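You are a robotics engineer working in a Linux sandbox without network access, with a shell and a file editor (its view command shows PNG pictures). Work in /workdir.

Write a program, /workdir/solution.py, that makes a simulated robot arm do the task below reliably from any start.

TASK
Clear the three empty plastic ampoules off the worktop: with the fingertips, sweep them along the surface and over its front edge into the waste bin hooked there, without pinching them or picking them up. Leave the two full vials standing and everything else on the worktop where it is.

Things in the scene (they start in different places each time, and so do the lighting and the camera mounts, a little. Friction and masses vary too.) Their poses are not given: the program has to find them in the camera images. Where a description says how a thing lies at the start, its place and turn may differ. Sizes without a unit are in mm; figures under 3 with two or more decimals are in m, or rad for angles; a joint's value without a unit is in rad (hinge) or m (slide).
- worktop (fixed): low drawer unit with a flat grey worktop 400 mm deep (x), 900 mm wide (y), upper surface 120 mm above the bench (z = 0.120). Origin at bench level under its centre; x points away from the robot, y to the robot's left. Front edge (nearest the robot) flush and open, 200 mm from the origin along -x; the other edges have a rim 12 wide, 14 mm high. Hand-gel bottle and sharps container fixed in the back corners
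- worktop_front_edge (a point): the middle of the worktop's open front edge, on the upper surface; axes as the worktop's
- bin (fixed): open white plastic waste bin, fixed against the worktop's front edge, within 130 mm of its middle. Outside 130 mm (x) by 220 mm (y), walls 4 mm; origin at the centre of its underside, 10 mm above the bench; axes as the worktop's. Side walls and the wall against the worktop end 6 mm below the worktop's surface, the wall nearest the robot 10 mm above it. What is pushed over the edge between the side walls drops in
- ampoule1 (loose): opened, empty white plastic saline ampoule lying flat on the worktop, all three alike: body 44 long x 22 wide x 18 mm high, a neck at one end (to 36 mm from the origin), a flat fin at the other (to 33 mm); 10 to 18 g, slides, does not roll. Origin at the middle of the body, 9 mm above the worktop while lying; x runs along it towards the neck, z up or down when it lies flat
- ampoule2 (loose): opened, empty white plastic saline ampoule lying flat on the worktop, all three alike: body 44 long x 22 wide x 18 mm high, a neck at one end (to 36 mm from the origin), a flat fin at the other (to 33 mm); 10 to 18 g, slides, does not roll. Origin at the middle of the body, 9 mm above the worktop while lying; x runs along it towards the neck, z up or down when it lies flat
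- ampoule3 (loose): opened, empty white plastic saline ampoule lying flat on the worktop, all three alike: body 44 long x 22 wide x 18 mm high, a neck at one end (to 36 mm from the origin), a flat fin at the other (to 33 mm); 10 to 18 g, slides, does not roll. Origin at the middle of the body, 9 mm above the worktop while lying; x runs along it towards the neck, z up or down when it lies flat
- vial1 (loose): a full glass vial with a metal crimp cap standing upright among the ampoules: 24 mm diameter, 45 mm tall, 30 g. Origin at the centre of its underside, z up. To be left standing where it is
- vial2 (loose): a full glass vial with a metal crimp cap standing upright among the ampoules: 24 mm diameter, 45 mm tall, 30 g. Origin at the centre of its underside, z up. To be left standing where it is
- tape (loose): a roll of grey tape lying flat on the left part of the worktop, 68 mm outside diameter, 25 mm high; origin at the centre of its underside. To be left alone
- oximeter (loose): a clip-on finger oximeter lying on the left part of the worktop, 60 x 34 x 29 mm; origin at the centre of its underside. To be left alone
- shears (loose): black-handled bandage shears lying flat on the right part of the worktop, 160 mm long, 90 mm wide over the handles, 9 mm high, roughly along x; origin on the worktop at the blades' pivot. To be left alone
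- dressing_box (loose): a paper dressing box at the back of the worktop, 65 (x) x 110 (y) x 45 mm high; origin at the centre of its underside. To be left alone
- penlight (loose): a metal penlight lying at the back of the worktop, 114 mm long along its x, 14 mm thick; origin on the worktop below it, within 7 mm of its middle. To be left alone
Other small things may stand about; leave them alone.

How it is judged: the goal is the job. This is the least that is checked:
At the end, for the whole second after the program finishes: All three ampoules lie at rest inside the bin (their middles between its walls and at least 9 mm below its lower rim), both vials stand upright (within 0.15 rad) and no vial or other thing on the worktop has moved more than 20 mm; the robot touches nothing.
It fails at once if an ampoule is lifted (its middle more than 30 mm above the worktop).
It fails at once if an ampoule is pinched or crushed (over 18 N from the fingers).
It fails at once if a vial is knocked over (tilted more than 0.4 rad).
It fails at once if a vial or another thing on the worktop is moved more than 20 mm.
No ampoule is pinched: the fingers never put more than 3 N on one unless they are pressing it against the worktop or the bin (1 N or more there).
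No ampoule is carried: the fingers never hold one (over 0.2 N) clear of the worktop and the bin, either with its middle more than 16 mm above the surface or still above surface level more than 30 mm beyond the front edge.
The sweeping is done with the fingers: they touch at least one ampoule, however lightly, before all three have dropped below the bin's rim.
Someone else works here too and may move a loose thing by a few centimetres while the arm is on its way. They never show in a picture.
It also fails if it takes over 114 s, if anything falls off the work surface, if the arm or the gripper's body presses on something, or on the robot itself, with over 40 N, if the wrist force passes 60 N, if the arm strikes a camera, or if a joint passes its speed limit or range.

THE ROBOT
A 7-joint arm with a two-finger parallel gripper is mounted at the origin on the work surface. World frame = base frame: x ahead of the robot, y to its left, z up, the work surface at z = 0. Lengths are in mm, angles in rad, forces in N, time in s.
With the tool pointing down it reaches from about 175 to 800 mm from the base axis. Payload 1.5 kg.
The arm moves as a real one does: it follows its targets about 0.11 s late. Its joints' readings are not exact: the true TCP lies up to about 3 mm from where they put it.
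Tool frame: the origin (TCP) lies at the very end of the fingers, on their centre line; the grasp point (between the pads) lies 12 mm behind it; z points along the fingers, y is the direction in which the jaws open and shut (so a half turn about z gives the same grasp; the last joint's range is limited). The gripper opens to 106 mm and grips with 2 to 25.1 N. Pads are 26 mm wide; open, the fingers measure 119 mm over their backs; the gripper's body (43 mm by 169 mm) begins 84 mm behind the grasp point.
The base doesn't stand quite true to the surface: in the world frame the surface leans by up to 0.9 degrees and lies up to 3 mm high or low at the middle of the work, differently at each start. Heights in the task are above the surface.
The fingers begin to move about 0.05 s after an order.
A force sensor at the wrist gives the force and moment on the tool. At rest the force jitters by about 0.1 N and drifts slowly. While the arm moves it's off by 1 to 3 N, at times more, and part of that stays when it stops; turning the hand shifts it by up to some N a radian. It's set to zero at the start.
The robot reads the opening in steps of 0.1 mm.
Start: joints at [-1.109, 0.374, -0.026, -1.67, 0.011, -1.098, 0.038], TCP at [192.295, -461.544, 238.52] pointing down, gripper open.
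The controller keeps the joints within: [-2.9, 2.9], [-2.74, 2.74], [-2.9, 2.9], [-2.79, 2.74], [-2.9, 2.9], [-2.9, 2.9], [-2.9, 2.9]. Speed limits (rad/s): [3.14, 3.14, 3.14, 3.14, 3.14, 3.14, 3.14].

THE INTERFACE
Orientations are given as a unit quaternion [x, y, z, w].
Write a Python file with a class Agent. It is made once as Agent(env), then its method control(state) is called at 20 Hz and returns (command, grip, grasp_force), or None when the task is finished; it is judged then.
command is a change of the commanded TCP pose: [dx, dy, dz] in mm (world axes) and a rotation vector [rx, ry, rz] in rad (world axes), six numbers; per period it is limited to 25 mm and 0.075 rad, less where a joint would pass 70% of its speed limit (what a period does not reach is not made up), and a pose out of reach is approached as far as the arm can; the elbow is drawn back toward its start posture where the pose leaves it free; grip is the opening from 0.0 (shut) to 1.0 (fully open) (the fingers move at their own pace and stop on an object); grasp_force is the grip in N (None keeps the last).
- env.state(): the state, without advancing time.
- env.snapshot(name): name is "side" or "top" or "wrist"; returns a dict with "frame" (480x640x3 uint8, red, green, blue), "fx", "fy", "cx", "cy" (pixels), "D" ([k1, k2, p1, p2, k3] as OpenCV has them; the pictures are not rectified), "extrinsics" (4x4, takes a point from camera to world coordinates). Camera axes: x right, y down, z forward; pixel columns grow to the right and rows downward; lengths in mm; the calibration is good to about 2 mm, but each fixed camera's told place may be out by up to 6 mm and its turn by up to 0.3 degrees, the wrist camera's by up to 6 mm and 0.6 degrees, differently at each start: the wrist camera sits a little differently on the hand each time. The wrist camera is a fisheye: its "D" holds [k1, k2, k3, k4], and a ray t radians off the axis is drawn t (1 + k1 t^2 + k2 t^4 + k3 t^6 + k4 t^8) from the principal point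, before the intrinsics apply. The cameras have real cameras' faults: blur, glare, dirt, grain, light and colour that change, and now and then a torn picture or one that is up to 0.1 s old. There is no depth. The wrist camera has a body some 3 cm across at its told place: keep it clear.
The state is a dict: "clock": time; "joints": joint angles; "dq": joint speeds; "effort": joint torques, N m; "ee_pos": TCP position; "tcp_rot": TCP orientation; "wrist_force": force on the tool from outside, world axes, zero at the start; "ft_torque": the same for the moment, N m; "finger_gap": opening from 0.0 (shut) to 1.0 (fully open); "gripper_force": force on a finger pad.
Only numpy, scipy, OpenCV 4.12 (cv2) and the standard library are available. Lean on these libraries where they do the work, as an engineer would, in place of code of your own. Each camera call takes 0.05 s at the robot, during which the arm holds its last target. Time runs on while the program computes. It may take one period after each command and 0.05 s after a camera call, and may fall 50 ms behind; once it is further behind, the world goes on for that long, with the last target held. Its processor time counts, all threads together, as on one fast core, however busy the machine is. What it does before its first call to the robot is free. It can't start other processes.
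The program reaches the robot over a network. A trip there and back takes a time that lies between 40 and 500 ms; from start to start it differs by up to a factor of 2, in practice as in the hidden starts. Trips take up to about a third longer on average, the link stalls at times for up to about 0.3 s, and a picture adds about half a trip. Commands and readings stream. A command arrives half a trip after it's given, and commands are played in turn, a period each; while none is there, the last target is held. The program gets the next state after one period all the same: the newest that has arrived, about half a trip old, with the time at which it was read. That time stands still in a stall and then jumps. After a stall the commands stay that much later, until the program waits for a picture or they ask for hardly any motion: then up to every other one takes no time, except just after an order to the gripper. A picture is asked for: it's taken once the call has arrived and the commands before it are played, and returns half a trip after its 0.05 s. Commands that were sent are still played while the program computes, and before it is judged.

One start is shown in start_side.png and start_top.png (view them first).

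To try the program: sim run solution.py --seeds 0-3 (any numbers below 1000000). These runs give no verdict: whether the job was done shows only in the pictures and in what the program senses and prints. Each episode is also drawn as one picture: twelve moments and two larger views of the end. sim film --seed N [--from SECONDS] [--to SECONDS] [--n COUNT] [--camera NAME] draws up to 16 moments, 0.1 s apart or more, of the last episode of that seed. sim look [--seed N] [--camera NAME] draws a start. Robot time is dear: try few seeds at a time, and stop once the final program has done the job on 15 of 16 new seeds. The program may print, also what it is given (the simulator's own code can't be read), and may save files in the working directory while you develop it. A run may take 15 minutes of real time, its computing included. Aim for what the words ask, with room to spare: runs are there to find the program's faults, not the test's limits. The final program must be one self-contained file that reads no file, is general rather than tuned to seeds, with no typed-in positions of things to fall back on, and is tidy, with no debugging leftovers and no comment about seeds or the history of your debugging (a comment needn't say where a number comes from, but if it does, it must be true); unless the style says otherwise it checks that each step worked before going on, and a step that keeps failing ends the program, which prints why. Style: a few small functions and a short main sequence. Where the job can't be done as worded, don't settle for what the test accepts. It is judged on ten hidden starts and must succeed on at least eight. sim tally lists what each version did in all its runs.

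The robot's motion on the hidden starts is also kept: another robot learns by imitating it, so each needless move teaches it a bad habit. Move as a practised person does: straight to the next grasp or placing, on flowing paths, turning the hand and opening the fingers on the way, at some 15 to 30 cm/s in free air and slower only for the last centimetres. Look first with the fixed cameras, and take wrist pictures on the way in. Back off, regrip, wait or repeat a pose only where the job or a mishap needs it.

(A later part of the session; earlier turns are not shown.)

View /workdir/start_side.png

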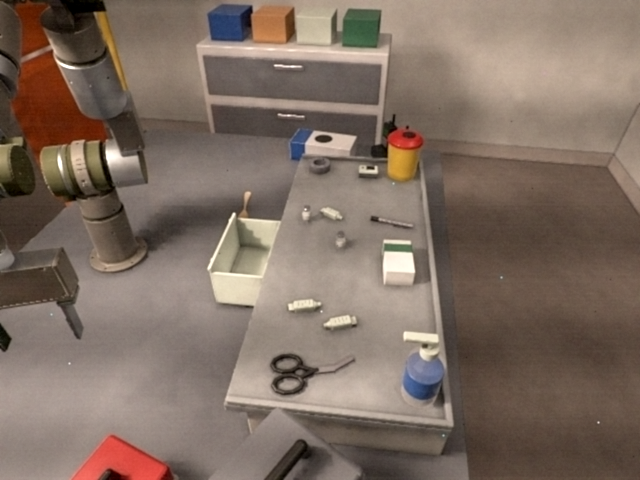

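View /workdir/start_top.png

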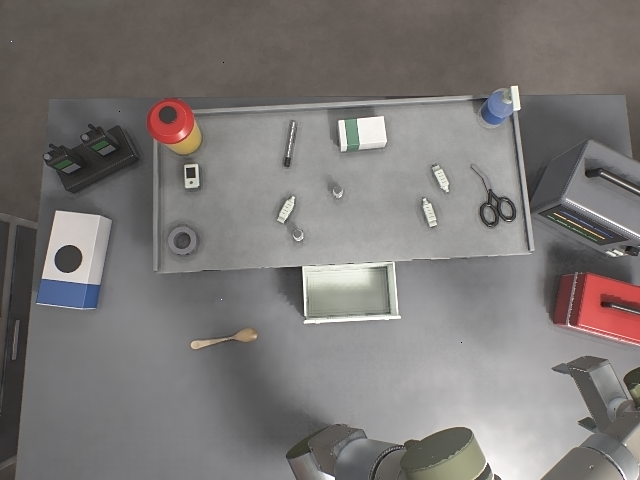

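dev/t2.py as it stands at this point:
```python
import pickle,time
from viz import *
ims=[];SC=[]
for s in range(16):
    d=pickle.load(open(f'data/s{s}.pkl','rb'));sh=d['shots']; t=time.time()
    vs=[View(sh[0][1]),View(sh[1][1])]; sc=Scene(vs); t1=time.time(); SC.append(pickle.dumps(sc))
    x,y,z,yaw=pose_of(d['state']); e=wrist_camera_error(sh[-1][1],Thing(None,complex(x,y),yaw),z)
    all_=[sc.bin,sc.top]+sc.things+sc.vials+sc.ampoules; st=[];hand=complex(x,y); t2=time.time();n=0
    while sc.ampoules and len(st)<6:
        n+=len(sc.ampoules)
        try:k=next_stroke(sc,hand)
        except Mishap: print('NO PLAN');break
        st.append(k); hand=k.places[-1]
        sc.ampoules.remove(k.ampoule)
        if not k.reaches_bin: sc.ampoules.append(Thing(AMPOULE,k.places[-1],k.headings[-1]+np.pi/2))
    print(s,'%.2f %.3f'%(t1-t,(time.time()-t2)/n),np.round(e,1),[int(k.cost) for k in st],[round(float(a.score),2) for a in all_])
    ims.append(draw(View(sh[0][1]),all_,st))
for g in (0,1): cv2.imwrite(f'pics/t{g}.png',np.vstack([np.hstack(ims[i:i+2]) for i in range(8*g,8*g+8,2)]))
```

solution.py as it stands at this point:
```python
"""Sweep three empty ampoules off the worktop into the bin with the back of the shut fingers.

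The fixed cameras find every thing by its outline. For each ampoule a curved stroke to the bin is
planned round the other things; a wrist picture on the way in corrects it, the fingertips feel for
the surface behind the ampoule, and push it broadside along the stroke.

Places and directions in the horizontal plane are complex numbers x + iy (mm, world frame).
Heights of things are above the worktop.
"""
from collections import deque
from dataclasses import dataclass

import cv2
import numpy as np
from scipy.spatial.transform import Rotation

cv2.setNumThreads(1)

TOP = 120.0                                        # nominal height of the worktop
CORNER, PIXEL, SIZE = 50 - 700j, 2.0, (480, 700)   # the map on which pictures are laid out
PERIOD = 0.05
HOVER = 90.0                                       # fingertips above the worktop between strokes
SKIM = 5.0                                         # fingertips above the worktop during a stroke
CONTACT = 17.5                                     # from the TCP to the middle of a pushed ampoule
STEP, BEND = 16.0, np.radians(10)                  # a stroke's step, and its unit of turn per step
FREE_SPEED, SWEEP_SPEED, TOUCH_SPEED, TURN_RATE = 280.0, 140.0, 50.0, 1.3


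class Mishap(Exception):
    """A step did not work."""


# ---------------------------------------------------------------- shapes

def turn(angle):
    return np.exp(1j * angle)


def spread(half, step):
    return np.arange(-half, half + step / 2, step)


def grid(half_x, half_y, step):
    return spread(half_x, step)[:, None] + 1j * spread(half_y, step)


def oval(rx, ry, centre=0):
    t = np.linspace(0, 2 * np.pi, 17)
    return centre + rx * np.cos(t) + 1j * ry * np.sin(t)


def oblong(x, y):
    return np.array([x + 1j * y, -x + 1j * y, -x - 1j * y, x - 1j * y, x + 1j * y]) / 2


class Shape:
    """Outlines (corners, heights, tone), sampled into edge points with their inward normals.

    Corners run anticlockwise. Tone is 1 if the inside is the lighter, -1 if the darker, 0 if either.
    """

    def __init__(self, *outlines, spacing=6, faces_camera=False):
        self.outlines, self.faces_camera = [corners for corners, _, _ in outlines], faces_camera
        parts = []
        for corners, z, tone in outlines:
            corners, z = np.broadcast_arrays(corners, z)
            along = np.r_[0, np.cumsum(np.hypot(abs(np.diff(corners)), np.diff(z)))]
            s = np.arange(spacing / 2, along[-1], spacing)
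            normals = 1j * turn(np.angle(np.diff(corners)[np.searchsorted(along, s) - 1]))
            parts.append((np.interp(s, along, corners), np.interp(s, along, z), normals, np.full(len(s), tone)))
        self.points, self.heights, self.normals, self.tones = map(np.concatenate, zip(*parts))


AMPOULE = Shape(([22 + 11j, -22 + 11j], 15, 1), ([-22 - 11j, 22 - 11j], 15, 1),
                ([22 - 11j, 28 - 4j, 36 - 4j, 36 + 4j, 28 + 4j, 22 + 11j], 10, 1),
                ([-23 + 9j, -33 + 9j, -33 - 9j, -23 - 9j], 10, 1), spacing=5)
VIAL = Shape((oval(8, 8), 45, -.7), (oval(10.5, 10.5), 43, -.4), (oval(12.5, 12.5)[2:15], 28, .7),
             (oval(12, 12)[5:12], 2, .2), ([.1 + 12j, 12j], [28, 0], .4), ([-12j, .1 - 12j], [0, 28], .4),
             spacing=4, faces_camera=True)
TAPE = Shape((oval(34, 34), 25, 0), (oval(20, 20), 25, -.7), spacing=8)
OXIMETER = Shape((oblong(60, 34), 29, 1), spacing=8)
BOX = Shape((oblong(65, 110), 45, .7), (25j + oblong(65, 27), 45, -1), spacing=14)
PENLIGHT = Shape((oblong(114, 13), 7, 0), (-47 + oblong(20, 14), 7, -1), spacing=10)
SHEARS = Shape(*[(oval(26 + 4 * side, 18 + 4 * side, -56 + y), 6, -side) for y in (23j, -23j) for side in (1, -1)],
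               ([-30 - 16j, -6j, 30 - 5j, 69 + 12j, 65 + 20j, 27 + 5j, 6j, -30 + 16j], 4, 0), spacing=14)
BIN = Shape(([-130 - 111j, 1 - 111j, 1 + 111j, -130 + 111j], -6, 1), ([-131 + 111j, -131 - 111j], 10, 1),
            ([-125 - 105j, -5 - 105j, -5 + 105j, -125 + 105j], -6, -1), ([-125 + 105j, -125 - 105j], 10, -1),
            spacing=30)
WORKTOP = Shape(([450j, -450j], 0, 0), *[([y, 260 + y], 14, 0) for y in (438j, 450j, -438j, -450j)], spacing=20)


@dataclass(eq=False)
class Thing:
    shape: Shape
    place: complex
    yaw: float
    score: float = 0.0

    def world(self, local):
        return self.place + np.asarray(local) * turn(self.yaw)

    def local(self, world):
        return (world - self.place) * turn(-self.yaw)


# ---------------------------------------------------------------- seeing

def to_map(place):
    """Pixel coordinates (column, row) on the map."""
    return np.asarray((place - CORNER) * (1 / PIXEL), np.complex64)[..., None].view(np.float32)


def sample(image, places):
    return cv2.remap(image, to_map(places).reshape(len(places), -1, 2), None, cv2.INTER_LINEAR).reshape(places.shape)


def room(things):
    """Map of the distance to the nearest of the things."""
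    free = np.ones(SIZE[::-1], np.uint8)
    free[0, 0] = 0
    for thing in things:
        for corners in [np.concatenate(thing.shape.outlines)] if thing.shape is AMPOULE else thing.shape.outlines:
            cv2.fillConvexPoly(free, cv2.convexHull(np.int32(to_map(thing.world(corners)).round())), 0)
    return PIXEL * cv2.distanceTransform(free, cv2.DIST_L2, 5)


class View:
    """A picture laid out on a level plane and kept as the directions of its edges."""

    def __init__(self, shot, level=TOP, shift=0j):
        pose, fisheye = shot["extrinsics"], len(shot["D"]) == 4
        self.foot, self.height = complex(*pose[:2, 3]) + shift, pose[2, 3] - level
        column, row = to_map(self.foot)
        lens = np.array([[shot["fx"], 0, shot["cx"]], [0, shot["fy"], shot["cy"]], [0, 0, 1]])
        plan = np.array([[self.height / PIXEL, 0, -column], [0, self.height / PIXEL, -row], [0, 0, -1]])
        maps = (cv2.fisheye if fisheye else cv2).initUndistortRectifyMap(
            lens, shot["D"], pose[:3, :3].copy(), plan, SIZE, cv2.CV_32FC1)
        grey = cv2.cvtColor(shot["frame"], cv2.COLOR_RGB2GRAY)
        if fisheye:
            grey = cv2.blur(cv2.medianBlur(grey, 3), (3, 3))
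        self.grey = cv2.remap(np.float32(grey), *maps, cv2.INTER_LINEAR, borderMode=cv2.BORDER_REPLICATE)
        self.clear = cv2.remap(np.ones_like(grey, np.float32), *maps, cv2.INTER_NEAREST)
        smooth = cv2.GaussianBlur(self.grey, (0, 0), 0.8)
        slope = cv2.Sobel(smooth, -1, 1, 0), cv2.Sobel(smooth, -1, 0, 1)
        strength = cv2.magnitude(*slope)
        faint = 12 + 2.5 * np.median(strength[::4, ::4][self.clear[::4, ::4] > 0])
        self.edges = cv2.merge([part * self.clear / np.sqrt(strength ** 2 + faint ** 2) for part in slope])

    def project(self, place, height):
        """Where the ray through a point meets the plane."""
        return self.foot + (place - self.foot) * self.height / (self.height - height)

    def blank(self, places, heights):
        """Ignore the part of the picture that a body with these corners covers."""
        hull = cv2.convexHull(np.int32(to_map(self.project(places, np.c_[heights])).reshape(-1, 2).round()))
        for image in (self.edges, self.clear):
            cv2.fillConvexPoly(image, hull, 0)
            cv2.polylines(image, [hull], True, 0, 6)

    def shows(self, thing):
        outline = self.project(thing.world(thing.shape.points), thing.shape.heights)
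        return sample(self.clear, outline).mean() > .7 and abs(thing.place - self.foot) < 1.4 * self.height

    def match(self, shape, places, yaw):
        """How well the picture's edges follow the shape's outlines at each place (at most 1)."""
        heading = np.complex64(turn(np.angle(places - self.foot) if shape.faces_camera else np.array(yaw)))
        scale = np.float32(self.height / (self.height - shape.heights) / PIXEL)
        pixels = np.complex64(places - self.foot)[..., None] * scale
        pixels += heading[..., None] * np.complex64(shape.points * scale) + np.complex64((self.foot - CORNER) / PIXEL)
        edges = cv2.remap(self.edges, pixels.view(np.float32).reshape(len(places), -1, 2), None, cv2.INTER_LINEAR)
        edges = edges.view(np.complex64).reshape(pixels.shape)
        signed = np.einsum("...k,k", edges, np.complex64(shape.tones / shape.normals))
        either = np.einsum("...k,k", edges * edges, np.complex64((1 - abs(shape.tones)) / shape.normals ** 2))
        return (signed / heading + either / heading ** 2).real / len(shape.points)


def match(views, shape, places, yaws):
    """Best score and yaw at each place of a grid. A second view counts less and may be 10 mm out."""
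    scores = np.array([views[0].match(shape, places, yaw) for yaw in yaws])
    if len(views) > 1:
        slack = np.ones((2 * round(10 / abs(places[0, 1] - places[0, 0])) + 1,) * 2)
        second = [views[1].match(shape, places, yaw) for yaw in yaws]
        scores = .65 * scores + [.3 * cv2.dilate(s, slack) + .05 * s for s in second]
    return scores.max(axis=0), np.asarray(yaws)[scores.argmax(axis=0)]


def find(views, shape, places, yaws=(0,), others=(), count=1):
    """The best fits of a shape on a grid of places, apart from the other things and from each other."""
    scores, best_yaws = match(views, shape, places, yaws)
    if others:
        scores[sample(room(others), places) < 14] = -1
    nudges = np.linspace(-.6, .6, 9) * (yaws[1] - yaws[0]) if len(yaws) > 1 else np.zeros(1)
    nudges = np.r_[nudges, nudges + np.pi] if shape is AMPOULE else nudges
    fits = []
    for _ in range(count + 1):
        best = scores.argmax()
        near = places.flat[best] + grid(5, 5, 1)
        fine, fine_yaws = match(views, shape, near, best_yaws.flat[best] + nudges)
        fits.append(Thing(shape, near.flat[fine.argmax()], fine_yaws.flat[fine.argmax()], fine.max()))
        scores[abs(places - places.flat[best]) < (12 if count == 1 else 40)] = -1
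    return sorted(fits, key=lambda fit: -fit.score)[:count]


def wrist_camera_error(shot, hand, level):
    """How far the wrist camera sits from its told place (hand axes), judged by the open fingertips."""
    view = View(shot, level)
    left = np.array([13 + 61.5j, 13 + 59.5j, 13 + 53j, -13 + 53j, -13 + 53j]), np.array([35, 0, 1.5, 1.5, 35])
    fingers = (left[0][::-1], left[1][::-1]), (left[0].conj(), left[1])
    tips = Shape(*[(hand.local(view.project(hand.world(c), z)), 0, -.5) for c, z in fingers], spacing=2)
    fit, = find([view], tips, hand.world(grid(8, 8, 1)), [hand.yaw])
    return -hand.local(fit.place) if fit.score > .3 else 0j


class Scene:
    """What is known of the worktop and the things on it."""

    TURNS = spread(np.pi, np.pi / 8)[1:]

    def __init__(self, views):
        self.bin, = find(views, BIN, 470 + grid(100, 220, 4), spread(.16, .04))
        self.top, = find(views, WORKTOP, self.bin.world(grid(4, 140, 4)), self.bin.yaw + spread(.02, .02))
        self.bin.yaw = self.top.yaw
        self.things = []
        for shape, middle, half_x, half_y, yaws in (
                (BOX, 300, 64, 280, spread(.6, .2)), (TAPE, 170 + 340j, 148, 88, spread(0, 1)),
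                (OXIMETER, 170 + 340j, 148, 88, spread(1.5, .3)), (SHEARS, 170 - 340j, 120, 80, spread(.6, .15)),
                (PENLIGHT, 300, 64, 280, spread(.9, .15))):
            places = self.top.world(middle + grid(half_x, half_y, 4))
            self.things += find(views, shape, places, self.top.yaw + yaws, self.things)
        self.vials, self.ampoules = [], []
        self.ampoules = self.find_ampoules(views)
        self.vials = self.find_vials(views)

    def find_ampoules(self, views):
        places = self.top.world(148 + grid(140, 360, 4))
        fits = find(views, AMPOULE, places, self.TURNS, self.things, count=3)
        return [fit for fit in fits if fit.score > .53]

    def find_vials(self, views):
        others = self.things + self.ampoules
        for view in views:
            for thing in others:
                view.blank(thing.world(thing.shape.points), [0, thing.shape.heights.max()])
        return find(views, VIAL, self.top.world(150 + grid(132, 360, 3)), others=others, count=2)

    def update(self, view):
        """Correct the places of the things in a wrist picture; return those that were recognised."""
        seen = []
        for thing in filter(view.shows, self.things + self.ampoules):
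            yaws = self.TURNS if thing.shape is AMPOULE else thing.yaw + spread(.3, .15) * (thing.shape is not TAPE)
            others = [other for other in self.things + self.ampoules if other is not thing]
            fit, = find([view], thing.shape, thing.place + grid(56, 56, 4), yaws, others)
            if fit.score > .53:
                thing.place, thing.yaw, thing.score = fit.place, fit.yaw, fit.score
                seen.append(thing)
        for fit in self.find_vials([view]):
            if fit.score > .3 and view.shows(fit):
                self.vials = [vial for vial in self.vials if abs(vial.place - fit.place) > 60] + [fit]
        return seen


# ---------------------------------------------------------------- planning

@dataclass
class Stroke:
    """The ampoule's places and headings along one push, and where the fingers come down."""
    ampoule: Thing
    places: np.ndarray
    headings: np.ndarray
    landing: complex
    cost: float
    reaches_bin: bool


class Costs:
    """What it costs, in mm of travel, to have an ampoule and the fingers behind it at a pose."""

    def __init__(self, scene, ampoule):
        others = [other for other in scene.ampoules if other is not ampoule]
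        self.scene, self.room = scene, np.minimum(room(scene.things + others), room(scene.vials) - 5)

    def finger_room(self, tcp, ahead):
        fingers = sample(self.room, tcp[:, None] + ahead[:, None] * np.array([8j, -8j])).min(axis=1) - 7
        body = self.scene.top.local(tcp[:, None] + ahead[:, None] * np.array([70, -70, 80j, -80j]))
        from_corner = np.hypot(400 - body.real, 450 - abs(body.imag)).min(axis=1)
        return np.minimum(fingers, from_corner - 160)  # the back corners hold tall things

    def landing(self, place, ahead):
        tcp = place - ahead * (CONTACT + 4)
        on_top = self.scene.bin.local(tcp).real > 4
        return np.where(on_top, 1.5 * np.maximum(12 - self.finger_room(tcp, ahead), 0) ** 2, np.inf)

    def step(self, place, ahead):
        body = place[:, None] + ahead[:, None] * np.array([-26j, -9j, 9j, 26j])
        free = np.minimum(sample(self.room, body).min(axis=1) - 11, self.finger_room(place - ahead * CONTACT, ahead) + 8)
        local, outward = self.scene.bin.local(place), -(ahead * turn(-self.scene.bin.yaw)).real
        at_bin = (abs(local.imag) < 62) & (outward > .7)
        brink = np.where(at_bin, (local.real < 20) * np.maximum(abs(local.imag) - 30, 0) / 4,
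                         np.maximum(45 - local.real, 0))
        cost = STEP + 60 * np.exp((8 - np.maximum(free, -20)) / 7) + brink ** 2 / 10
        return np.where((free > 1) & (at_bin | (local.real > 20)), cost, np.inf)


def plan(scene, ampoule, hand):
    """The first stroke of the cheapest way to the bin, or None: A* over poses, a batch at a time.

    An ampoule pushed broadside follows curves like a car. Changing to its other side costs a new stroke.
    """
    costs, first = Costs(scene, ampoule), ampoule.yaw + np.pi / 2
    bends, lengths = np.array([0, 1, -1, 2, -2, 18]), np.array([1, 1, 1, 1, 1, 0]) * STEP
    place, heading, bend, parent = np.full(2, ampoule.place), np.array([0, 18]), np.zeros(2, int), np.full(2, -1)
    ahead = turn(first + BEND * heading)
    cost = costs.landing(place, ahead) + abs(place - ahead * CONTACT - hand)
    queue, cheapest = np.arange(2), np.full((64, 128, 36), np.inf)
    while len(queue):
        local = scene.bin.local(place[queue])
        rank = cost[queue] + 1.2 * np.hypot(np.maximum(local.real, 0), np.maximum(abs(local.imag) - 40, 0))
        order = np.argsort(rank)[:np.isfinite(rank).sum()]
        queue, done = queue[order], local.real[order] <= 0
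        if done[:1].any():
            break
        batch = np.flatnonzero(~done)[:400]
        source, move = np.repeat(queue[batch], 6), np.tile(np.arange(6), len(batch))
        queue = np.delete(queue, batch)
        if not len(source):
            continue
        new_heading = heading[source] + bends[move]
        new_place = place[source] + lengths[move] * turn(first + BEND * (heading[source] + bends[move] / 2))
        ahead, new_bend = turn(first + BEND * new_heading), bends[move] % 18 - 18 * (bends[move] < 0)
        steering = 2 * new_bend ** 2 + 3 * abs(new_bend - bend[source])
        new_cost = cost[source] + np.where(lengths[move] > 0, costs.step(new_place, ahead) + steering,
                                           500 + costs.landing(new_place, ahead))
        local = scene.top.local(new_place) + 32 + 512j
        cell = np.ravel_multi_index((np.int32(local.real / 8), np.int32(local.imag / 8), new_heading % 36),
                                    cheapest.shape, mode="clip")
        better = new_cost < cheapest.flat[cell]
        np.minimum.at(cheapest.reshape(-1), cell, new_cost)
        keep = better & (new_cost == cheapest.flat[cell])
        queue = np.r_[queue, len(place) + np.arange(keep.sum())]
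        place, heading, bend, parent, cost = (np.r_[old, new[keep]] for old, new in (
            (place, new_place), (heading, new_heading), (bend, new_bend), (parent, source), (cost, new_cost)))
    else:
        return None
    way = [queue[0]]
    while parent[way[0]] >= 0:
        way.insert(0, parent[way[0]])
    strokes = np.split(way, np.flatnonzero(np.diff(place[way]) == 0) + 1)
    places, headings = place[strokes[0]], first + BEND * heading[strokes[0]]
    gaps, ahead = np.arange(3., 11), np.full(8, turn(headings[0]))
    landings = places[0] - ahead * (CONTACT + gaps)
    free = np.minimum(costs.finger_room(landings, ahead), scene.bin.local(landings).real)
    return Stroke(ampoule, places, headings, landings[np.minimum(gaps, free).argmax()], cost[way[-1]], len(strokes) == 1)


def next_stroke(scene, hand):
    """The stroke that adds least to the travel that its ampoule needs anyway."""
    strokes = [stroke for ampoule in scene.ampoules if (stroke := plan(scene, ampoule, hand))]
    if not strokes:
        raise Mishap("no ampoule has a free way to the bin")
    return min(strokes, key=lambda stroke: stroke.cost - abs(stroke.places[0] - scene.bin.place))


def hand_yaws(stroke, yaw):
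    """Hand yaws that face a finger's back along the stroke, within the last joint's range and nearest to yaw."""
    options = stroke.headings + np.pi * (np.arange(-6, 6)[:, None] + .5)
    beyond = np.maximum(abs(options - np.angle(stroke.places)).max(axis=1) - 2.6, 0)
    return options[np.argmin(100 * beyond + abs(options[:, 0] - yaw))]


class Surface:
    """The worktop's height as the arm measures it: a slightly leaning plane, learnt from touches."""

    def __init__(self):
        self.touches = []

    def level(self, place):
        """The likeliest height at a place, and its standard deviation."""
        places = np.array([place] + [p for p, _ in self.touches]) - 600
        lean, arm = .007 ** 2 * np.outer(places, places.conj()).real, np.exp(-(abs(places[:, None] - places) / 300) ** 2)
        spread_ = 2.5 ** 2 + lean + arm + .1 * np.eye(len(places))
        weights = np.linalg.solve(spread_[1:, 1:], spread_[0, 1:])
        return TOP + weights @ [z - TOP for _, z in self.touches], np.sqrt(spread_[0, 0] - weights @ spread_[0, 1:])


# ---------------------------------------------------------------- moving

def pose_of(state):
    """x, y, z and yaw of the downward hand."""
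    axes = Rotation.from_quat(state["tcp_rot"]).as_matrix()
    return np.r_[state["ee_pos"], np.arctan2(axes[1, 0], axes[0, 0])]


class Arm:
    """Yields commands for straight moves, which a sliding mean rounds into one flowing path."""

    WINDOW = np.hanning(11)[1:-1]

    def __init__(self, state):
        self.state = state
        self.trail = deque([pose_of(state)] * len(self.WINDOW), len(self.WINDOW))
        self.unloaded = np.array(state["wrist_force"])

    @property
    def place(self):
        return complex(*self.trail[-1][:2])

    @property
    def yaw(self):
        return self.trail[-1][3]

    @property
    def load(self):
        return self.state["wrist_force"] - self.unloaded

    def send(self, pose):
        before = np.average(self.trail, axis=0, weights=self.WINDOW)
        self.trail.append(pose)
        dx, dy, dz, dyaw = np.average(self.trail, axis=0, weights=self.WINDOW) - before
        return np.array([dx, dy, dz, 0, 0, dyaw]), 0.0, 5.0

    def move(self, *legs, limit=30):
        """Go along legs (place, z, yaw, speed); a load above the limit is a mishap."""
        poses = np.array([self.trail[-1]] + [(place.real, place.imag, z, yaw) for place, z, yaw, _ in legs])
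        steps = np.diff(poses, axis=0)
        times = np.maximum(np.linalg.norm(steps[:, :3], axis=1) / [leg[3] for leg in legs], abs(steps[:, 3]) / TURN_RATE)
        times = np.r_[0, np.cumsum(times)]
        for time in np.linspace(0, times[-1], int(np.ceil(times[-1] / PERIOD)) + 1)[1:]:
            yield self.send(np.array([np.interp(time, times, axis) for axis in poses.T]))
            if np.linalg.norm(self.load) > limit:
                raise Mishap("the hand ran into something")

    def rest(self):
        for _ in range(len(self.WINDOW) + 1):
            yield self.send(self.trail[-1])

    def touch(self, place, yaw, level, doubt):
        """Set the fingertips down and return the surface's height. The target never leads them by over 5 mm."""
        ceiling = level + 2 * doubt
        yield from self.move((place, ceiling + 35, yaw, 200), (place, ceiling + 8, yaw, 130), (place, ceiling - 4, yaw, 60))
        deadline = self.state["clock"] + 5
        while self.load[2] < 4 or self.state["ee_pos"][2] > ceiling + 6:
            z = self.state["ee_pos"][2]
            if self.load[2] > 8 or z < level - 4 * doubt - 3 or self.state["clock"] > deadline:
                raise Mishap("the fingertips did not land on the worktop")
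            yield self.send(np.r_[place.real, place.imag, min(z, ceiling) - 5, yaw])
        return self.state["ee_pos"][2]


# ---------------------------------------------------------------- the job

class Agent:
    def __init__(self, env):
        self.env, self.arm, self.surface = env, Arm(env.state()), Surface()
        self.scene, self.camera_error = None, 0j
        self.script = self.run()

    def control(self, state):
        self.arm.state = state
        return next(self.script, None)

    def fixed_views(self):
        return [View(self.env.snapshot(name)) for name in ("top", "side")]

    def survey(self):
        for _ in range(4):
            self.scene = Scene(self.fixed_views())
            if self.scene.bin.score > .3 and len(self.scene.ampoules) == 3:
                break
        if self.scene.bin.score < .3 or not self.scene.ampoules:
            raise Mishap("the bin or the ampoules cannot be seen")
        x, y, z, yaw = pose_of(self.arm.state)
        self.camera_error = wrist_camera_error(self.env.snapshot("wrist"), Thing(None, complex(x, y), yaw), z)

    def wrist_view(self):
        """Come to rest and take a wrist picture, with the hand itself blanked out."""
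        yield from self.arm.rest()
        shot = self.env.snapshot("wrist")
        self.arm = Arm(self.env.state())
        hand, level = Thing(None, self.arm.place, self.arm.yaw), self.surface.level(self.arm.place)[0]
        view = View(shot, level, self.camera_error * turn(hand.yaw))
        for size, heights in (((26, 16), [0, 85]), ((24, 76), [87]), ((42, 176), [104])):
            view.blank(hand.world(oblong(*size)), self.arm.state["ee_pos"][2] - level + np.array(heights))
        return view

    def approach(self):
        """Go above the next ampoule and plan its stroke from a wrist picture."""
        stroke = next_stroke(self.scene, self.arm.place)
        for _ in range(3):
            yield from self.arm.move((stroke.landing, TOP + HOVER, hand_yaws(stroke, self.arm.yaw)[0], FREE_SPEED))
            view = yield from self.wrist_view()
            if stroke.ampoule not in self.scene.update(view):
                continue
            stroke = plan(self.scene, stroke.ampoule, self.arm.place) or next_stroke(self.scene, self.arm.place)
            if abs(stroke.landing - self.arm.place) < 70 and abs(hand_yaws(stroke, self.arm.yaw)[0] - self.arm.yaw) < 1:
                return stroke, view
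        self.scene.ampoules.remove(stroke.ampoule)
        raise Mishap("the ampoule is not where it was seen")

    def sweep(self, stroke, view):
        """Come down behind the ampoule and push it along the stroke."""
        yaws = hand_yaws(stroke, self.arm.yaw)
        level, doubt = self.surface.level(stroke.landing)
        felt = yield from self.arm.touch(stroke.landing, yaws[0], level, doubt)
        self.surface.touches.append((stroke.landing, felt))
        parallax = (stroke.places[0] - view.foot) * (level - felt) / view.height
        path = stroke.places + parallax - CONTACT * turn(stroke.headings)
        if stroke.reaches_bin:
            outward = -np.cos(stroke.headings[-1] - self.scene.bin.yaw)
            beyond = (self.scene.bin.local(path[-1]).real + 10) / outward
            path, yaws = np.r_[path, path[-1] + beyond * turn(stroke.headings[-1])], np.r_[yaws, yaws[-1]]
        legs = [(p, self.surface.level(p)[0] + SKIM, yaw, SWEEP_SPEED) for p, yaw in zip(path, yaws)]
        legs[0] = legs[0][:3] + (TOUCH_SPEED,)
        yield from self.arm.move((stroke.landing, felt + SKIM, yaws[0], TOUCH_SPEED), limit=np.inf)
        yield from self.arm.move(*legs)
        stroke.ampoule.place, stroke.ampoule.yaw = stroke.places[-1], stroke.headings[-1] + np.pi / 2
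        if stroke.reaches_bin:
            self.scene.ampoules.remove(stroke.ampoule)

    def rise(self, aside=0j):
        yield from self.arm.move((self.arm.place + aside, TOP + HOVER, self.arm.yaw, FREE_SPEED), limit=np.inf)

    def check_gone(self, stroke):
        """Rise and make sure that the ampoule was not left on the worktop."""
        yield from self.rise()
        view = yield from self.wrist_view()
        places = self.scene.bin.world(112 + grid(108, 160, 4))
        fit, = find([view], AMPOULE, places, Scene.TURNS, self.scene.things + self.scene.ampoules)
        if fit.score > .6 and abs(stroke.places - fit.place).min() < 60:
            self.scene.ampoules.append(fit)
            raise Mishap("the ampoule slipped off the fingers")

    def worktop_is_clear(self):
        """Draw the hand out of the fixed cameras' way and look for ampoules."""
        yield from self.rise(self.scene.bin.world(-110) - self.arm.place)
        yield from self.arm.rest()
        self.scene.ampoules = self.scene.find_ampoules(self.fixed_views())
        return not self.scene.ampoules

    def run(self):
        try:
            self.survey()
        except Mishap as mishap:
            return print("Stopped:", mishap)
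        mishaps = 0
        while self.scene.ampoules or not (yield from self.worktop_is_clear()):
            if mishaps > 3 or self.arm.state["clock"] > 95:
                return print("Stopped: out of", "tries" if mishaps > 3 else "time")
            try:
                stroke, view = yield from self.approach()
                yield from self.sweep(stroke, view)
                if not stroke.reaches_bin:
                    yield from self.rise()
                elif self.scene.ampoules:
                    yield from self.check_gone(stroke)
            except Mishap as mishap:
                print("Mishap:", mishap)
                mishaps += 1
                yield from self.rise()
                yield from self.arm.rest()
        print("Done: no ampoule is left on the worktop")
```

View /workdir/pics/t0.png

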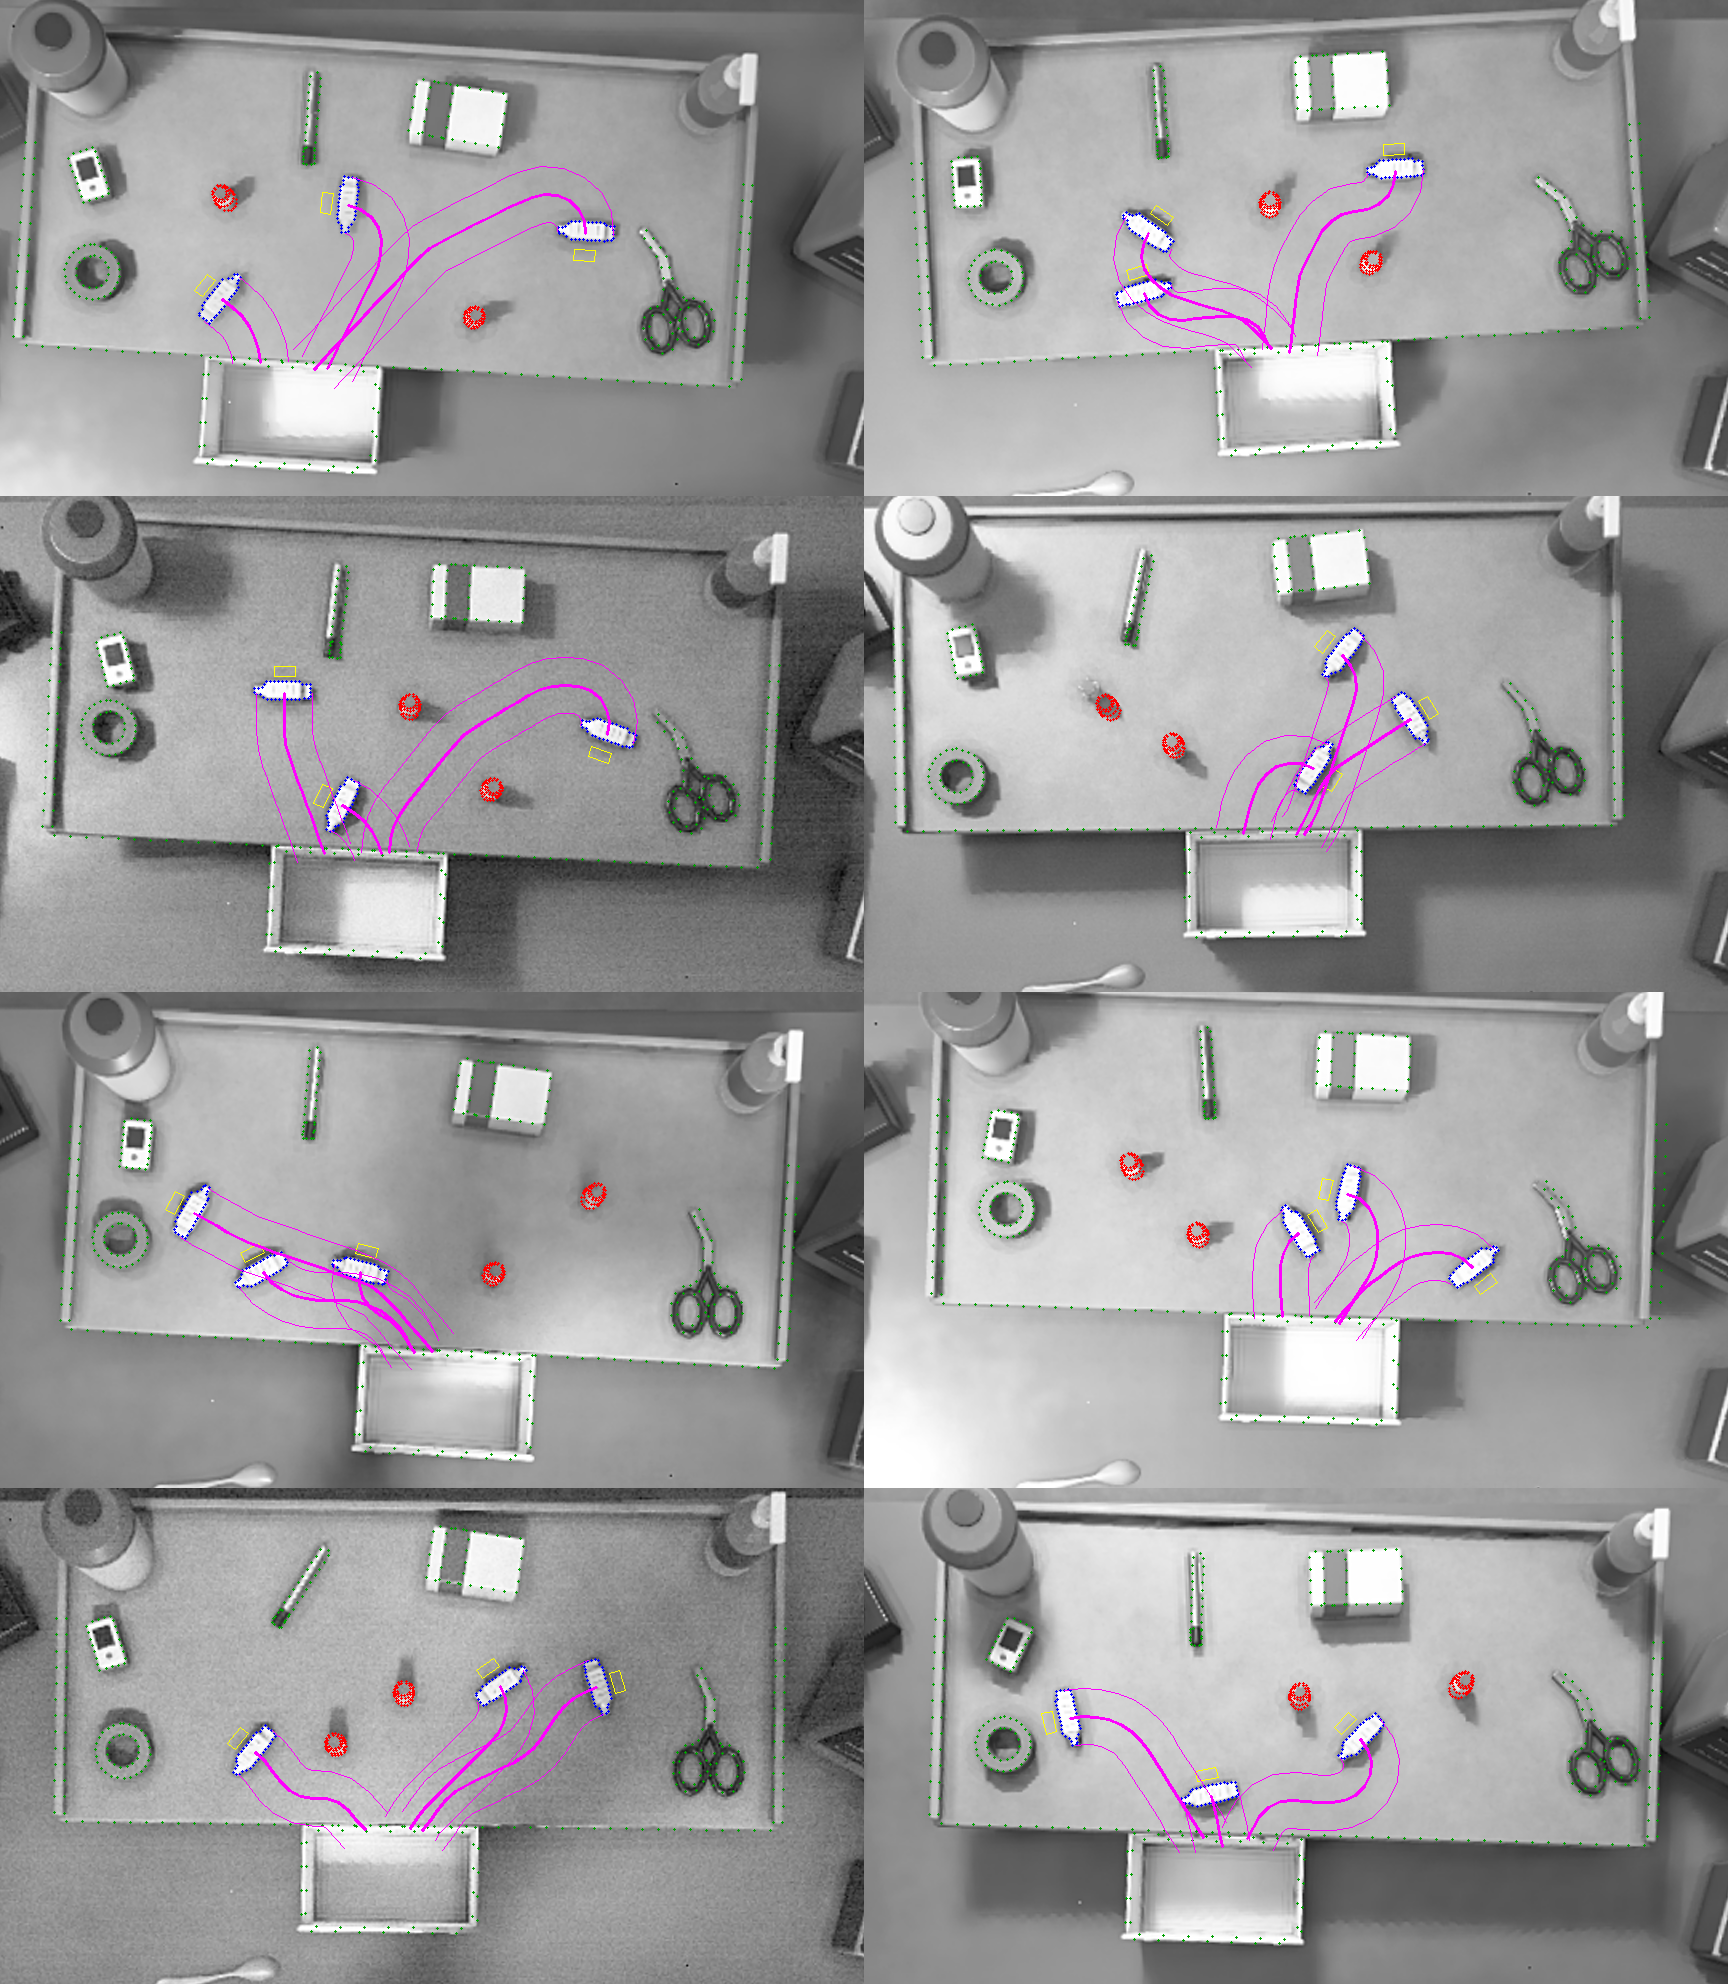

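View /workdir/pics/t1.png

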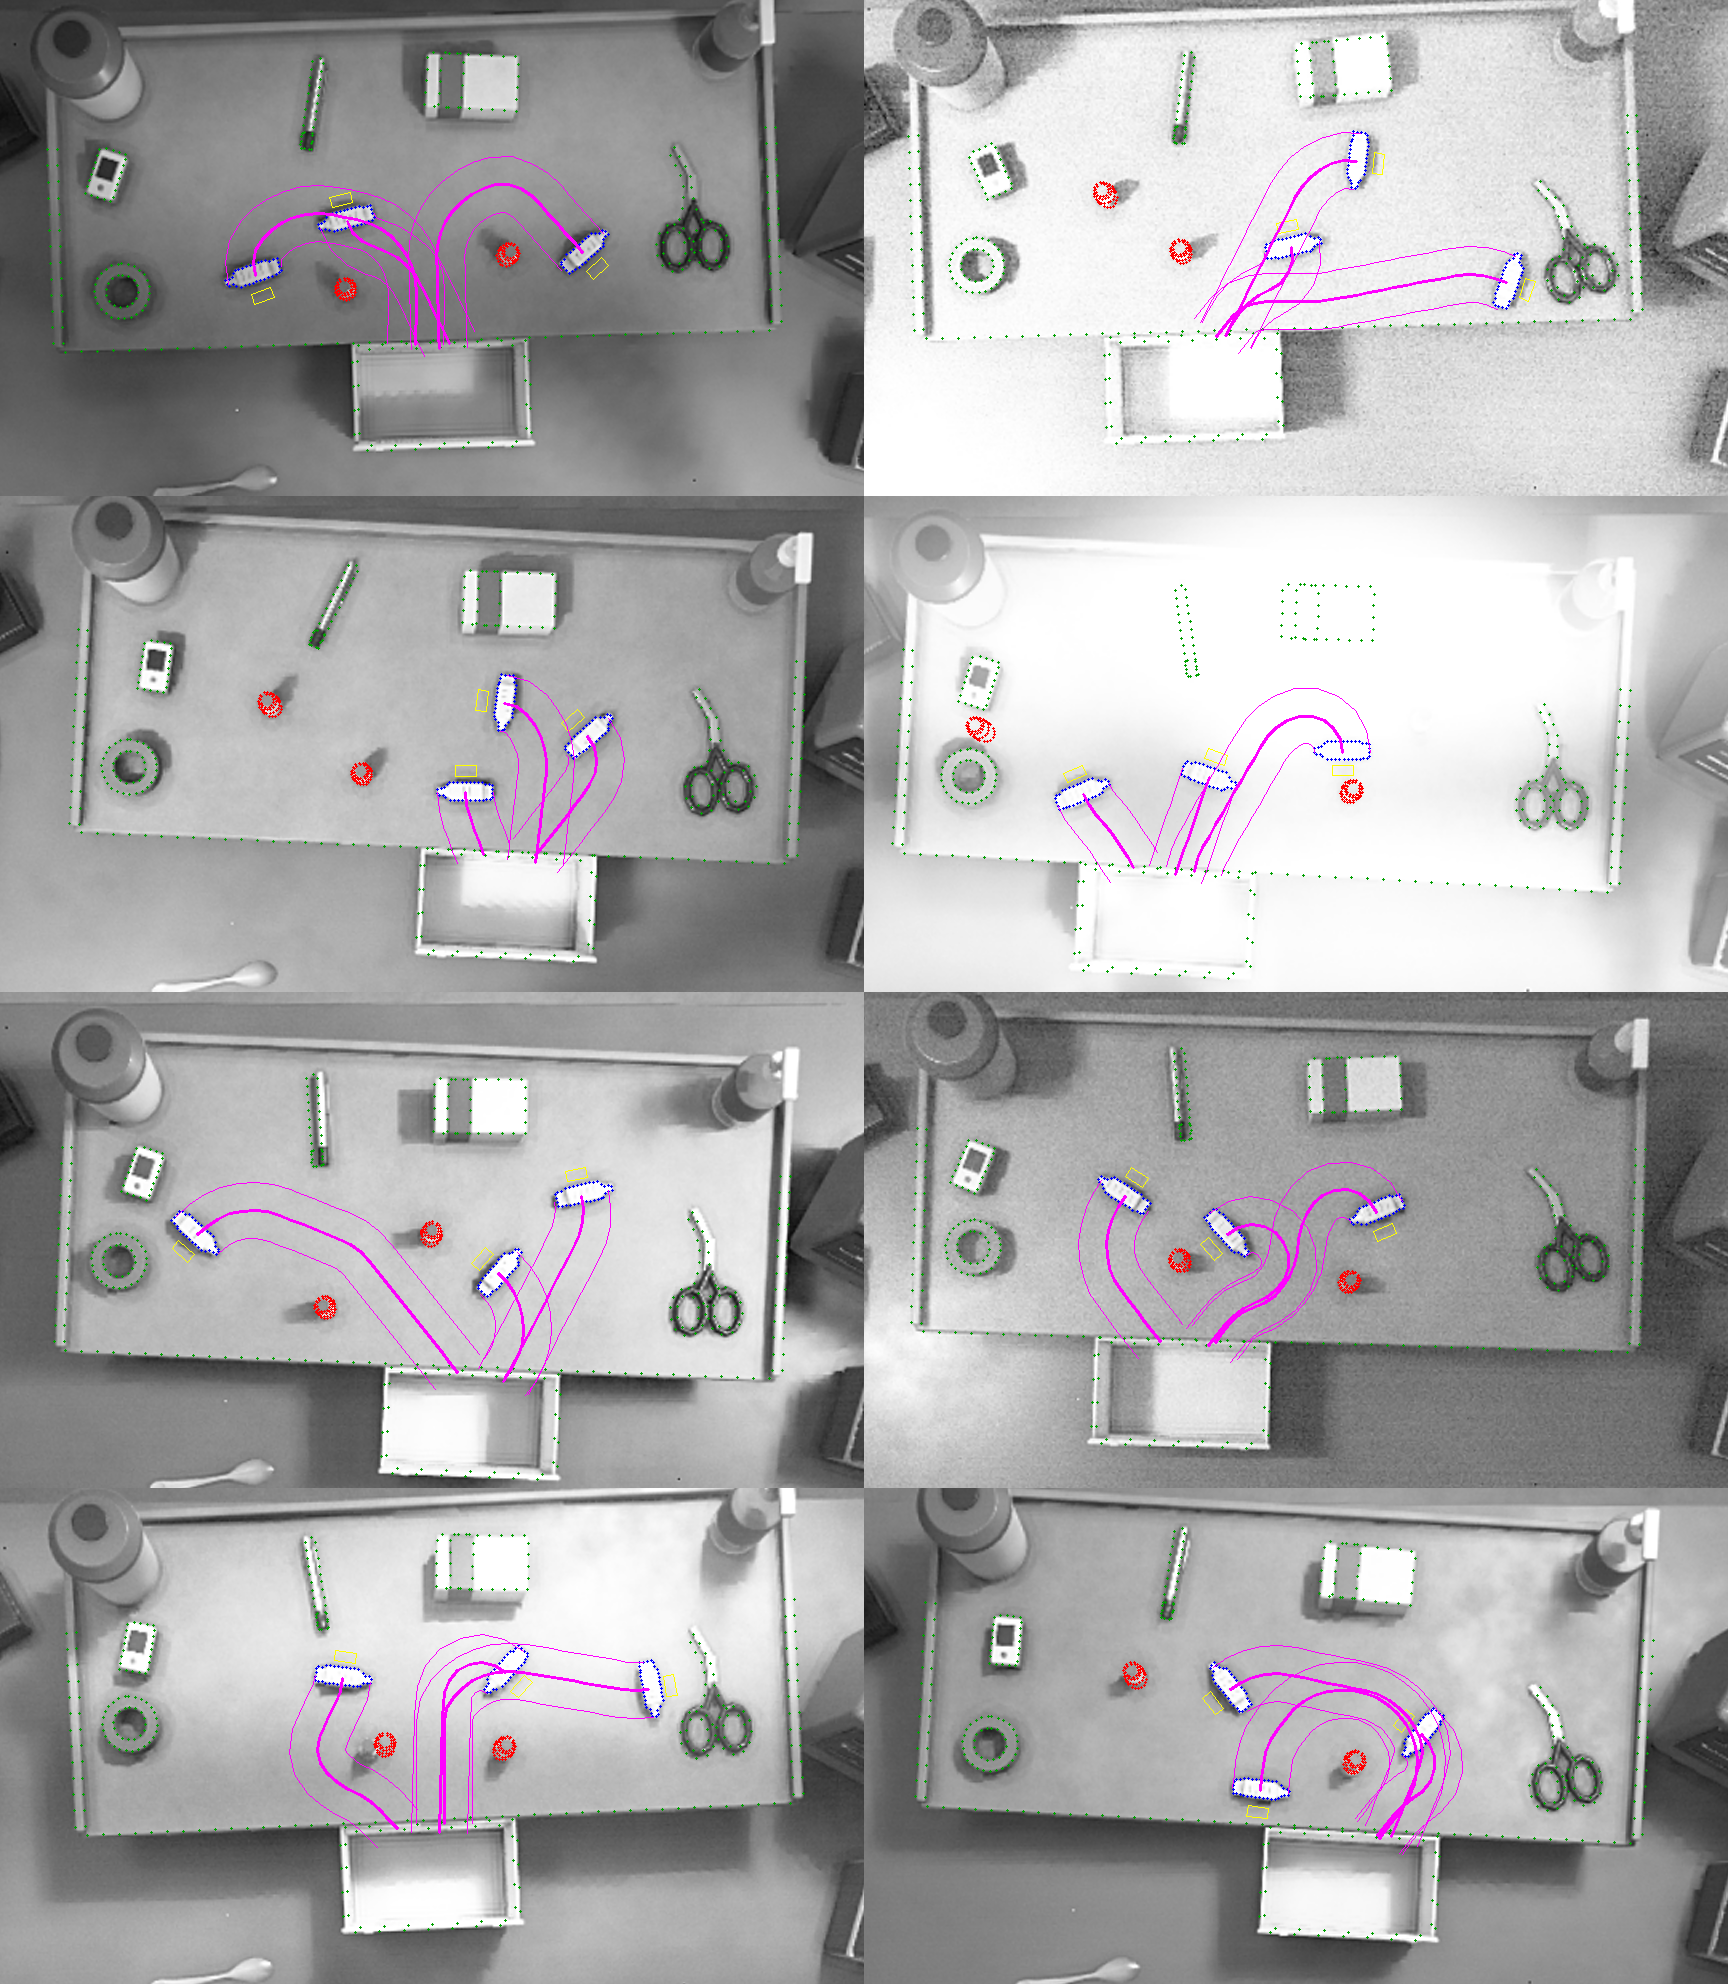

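```bash
cd /workdir; python3 - <<'E'
s=open('solution.py').read()
a=s.index("    fingers = (left[0]"); b=s.index("class Scene")
s=s[:a]+'''    fits = []
    for corners, heights in (left[0][::-1], left[1][::-1]), (left[0].conj(), left[1]):
        finger = Shape((hand.local(view.project(hand.world(corners), heights)), 0, -.5), spacing=2)
        fits += find([view], finger, hand.world(grid(10, 10, 1)), [hand.yaw])
    places = [hand.local(fit.place) for fit in fits if fit.score > .3]
    return -np.mean(places) if places else 0j


'''+s[b:]
open('solution.py','w').write(s)
E
python3 dev/t2.py | cut -c1-40 | tr '\n' ';'
cat > dev/tail.py <<'E'

import pickle, copy, time as _t
_A=Agent; LOG={'shots':[],'states':[],'ev':[]}
def _pack(ts): return [([k for k,v in globals().items() if v is t.shape][0],complex(t.place),float(t.yaw),float(t.score)) for t in ts]
class _Env:
    def __init__(s,e): s.e=e
    def state(s): return s.e.state()
    def snapshot(s,n):
        c=s.e.snapshot(n); LOG['shots'].append((n,c,s.e.state())); return c
class Agent(_A):
    def __init__(s,env): super().__init__(_Env(env))
    def control(s,st):
        r=super().control(st); LOG['states'].append((st,None if r is None else r[0]))
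        if r is None:
            s.env.snapshot('top'); k=int(round(LOG['shots'][0][1]['extrinsics'][0,3]*1000)); print('log',k)
            pickle.dump(LOG,open(f'/workdir/data/run_{k}.pkl','wb'))
        return r
    def all(s): c=s.scene; return _pack([c.bin,c.top]+c.things+c.vials+c.ampoules)
    def survey(s):
        super().survey(); LOG['ev'].append(('survey',0,s.all(),None,s.camera_error,120)); print('err',np.round(s.camera_error,1),'vials',[round(float(v.score),2) for v in s.scene.vials])
    def approach(s):
        old=s.all(); k,v=yield from super().approach(); new=s.all()
        mv=[(n[0][:4],round(min(abs(o[1]-n[1]) for o in old if o[0]==n[0])),round(n[3],2)) for n in new if n not in old]
        print('t=%.1f'%s.arm.state['clock'],'cost',int(k.cost),k.reaches_bin,mv)
        LOG['ev'].append(('hover',len(LOG['shots'])-1,new,(k.places,k.headings,k.landing,k.reaches_bin),s.camera_error,LOG['shots'][-1][1]['extrinsics'][2,3]-v.height)); return k,v
    def sweep(s,k,v):
        l=s.surface.level(k.landing); yield from super().sweep(k,v); print('   level %.1f+-%.1f felt %.1f'%(*l,s.surface.touches[-1][1]),'t=%.1f'%s.arm.state['clock'])
E
cat > dev/go.sh <<'E'
cd /workdir; cat solution.py dev/tail.py > dev/dbg.py; sim run dev/dbg.py --seeds $1 | tee dev/last.txt
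python3 - <<'P'
import re,os
t=open('/workdir/dev/last.txt').read()
for s,k in re.findall(r'seed (\d+): (?:(?!seed \d+:).)*?log (\d+)',t,re.S): os.replace(f'/workdir/data/run_{k}.pkl',f'/workdir/data/r{s}.pkl')
P
E
bash dev/go.sh 0-3
```

```text
0 2.23 0.089 (6+2.5j) [1015, 272, 516] [;1 1.67 0.109 (4.5-4.3j) [1039, 527, 763];2 1.77 0.160 (5.5+2.5j) [773, 470, 952] ;3 1.55 0.095 (2+1j) [753, 489, 526] [0.6;4 1.55 0.091 -2.3j [878, 508, 711] [0.75;5 1.52 0.060 (-3.8+2.5j) [683, 268, 409];6 1.62 0.083 (3.5+1.3j) [890, 484, 612] ;7 1.98 0.056 (2.5-1.3j) [729, 519, 576] ;8 1.33 0.157 (4-2j) [943, 556, 701] [0.8;9 0.85 0.084 (2.3+2.5j) [949, 366, 609] ;10 1.19 0.044 (3.5-3.3j) [642, 415, 462];11 1.03 0.060 (5+2j) [805, 306, 723] [0.;12 0.96 0.074 (0.8-1j) [707, 534, 907] [;13 0.89 0.052 (5.7+6.3j) [1063, 468, 529;14 1.01 0.119 (5.5+2.5j) [986, 661, 892];15 1.34 0.226 (5-2.5j) [762, 754, 704] [;seed 0: ran (27.54 s, 1.66 s of it while the program computed)
  peaks (forces smoothed over 0.04 s; joint_speed as a share of its limit): {'wrist_N': 12.94, 'joint_speed': 0.42}
  printed:
    err (6+2.5j) vials [0.36, 0.34]
    t=4.3 cost 529 True [('SHEA', 4, 0.82), ('AMPO', 5, 0.78)]
       level 120.0+-3.0 felt 120.8 t=10.8
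    t=13.9 cost 123 True [('TAPE', 9, 0.82), ('OXIM', 6, 0.95), ('VIAL', 1, 0.6), ('VIAL', 5, 0.43), ('AMPO', 5, 0.92), ('AMPO', 7, 0.93)]
       level 120.3+-3.1 felt 124.7 t=16.7
    t=19.5 cost 303 True [('BOX', 2, 0.75), ('PENL', 8, 0.83), ('VIAL', 2, 0.37), ('AMPO', 4, 0.74)]
       level 122.9+-1.0 felt 123.0 t=23.8
    Done: no ampoule is left on the worktop
    log 393058
seed 1: ran (31.24 s, 1.24 s of it while the program computed)
  peaks (forces smoothed over 0.04 s; joint_speed as a share of its limit): {'wrist_N': 18.55, 'joint_speed': 0.44}
  printed:
    err (4.5-4.3j) vials [0.41, 0.41]
    t=5.1 cost 286 True [('PENL', 5, 0.62), ('VIAL', 9, 0.44), ('AMPO', 11, 0.94), ('AMPO', 12, 0.93)]
       level 120.0+-3.0 felt 120.1 t=9.7
    t=12.8 cost 308 True [('BOX', 11, 0.73), ('TAPE', 11, 0.57), ('PENL', 6, 0.7), ('VIAL', 1, 0.43), ('AMPO', 15, 0.91), ('AMPO', 1, 0.93)]
       level 120.1+-0.8 felt 119.2 t=17.7
    t=21.7 cost 521 True [('BOX', 3, 0.75), ('AMPO', 5, 0.78)]
       level 118.6+-2.1 felt 118.5 t=27.8
    Done: no ampoule is left on the worktop
    log 391595
seed 2: ran (28.52 s, 1.38 s of it while the program computed)
  peaks (forces smoothed over 0.04 s; joint_speed as a share of its limit): {'wrist_N': 22.49, 'joint_speed': 0.35}
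  printed:
    err (5.5+2.5j) vials [0.37, 0.34]
    t=4.7 cost 106 True [('TAPE', 9, 0.75), ('OXIM', 9, 0.93), ('PENL', 8, 0.74), ('VIAL', 5, 0.51), ('VIAL', 7, 0.36), ('AMPO', 4, 0.93), ('AMPO', 6, 0.94), ('AMPO', 8, 0.9)]
       level 120.0+-2.9 felt 120.3 t=7.8
    t=10.9 cost 229 True [('PENL', 1, 0.85), ('VIAL', 3, 0.54), ('AMPO', 1, 0.91)]
       level 120.3+-1.4 felt 121.2 t=14.6
    t=17.9 cost 623 True [('SHEA', 7, 0.63), ('AMPO', 7, 0.82)]
       level 120.0+-2.5 felt 116.8 t=24.9
    Done: no ampoule is left on the worktop
    log 383156
seed 3: ran (30.4 s, 1.32 s of it while the program computed)
  peaks (forces smoothed over 0.04 s; joint_speed as a share of its limit): {'wrist_N': 12.66, 'joint_speed': 0.37}
  printed:
    err (2+1j) vials [0.22, 0.21]
    t=4.8 cost 209 True [('BOX', 6, 0.62), ('SHEA', 13, 0.77), ('PENL', 6, 0.79), ('AMPO', 4, 0.92), ('AMPO', 3, 0.93), ('AMPO', 3, 0.76)]
       level 120.0+-2.7 felt 116.8 t=9.4
    t=12.9 cost 221 True [('SHEA', 6, 0.56), ('VIAL', 6, 0.34), ('AMPO', 4, 0.93), ('AMPO', 3, 0.76)]
       level 116.9+-1.3 felt 117.5 t=16.5
    t=20.0 cost 303 True [('BOX', 4, 0.6), ('SHEA', 4, 0.67), ('PENL', 7, 0.85), ('VIAL', 24, 0.33), ('AMPO', 6, 0.75)]
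       level 117.5+-1.2 felt 119.4 t=24.3
    Mishap: no ampoule has a free way to the bin
    Mishap: no ampoule has a free way to the bin
    Mishap: no ampoule has a free way to the bin
    Mishap: no ampoule has a free way to the bin
    Stopped: out of tries
    log 380014
seed 0 drawn, picture: /workdir/pics/film_22_0.png
seed 1 drawn, picture: /workdir/pics/film_22_1.png
seed 2 drawn, picture: /workdir/pics/film_22_2.png
seed 3 drawn, picture: /workdir/pics/film_22_3.png
4 run
```

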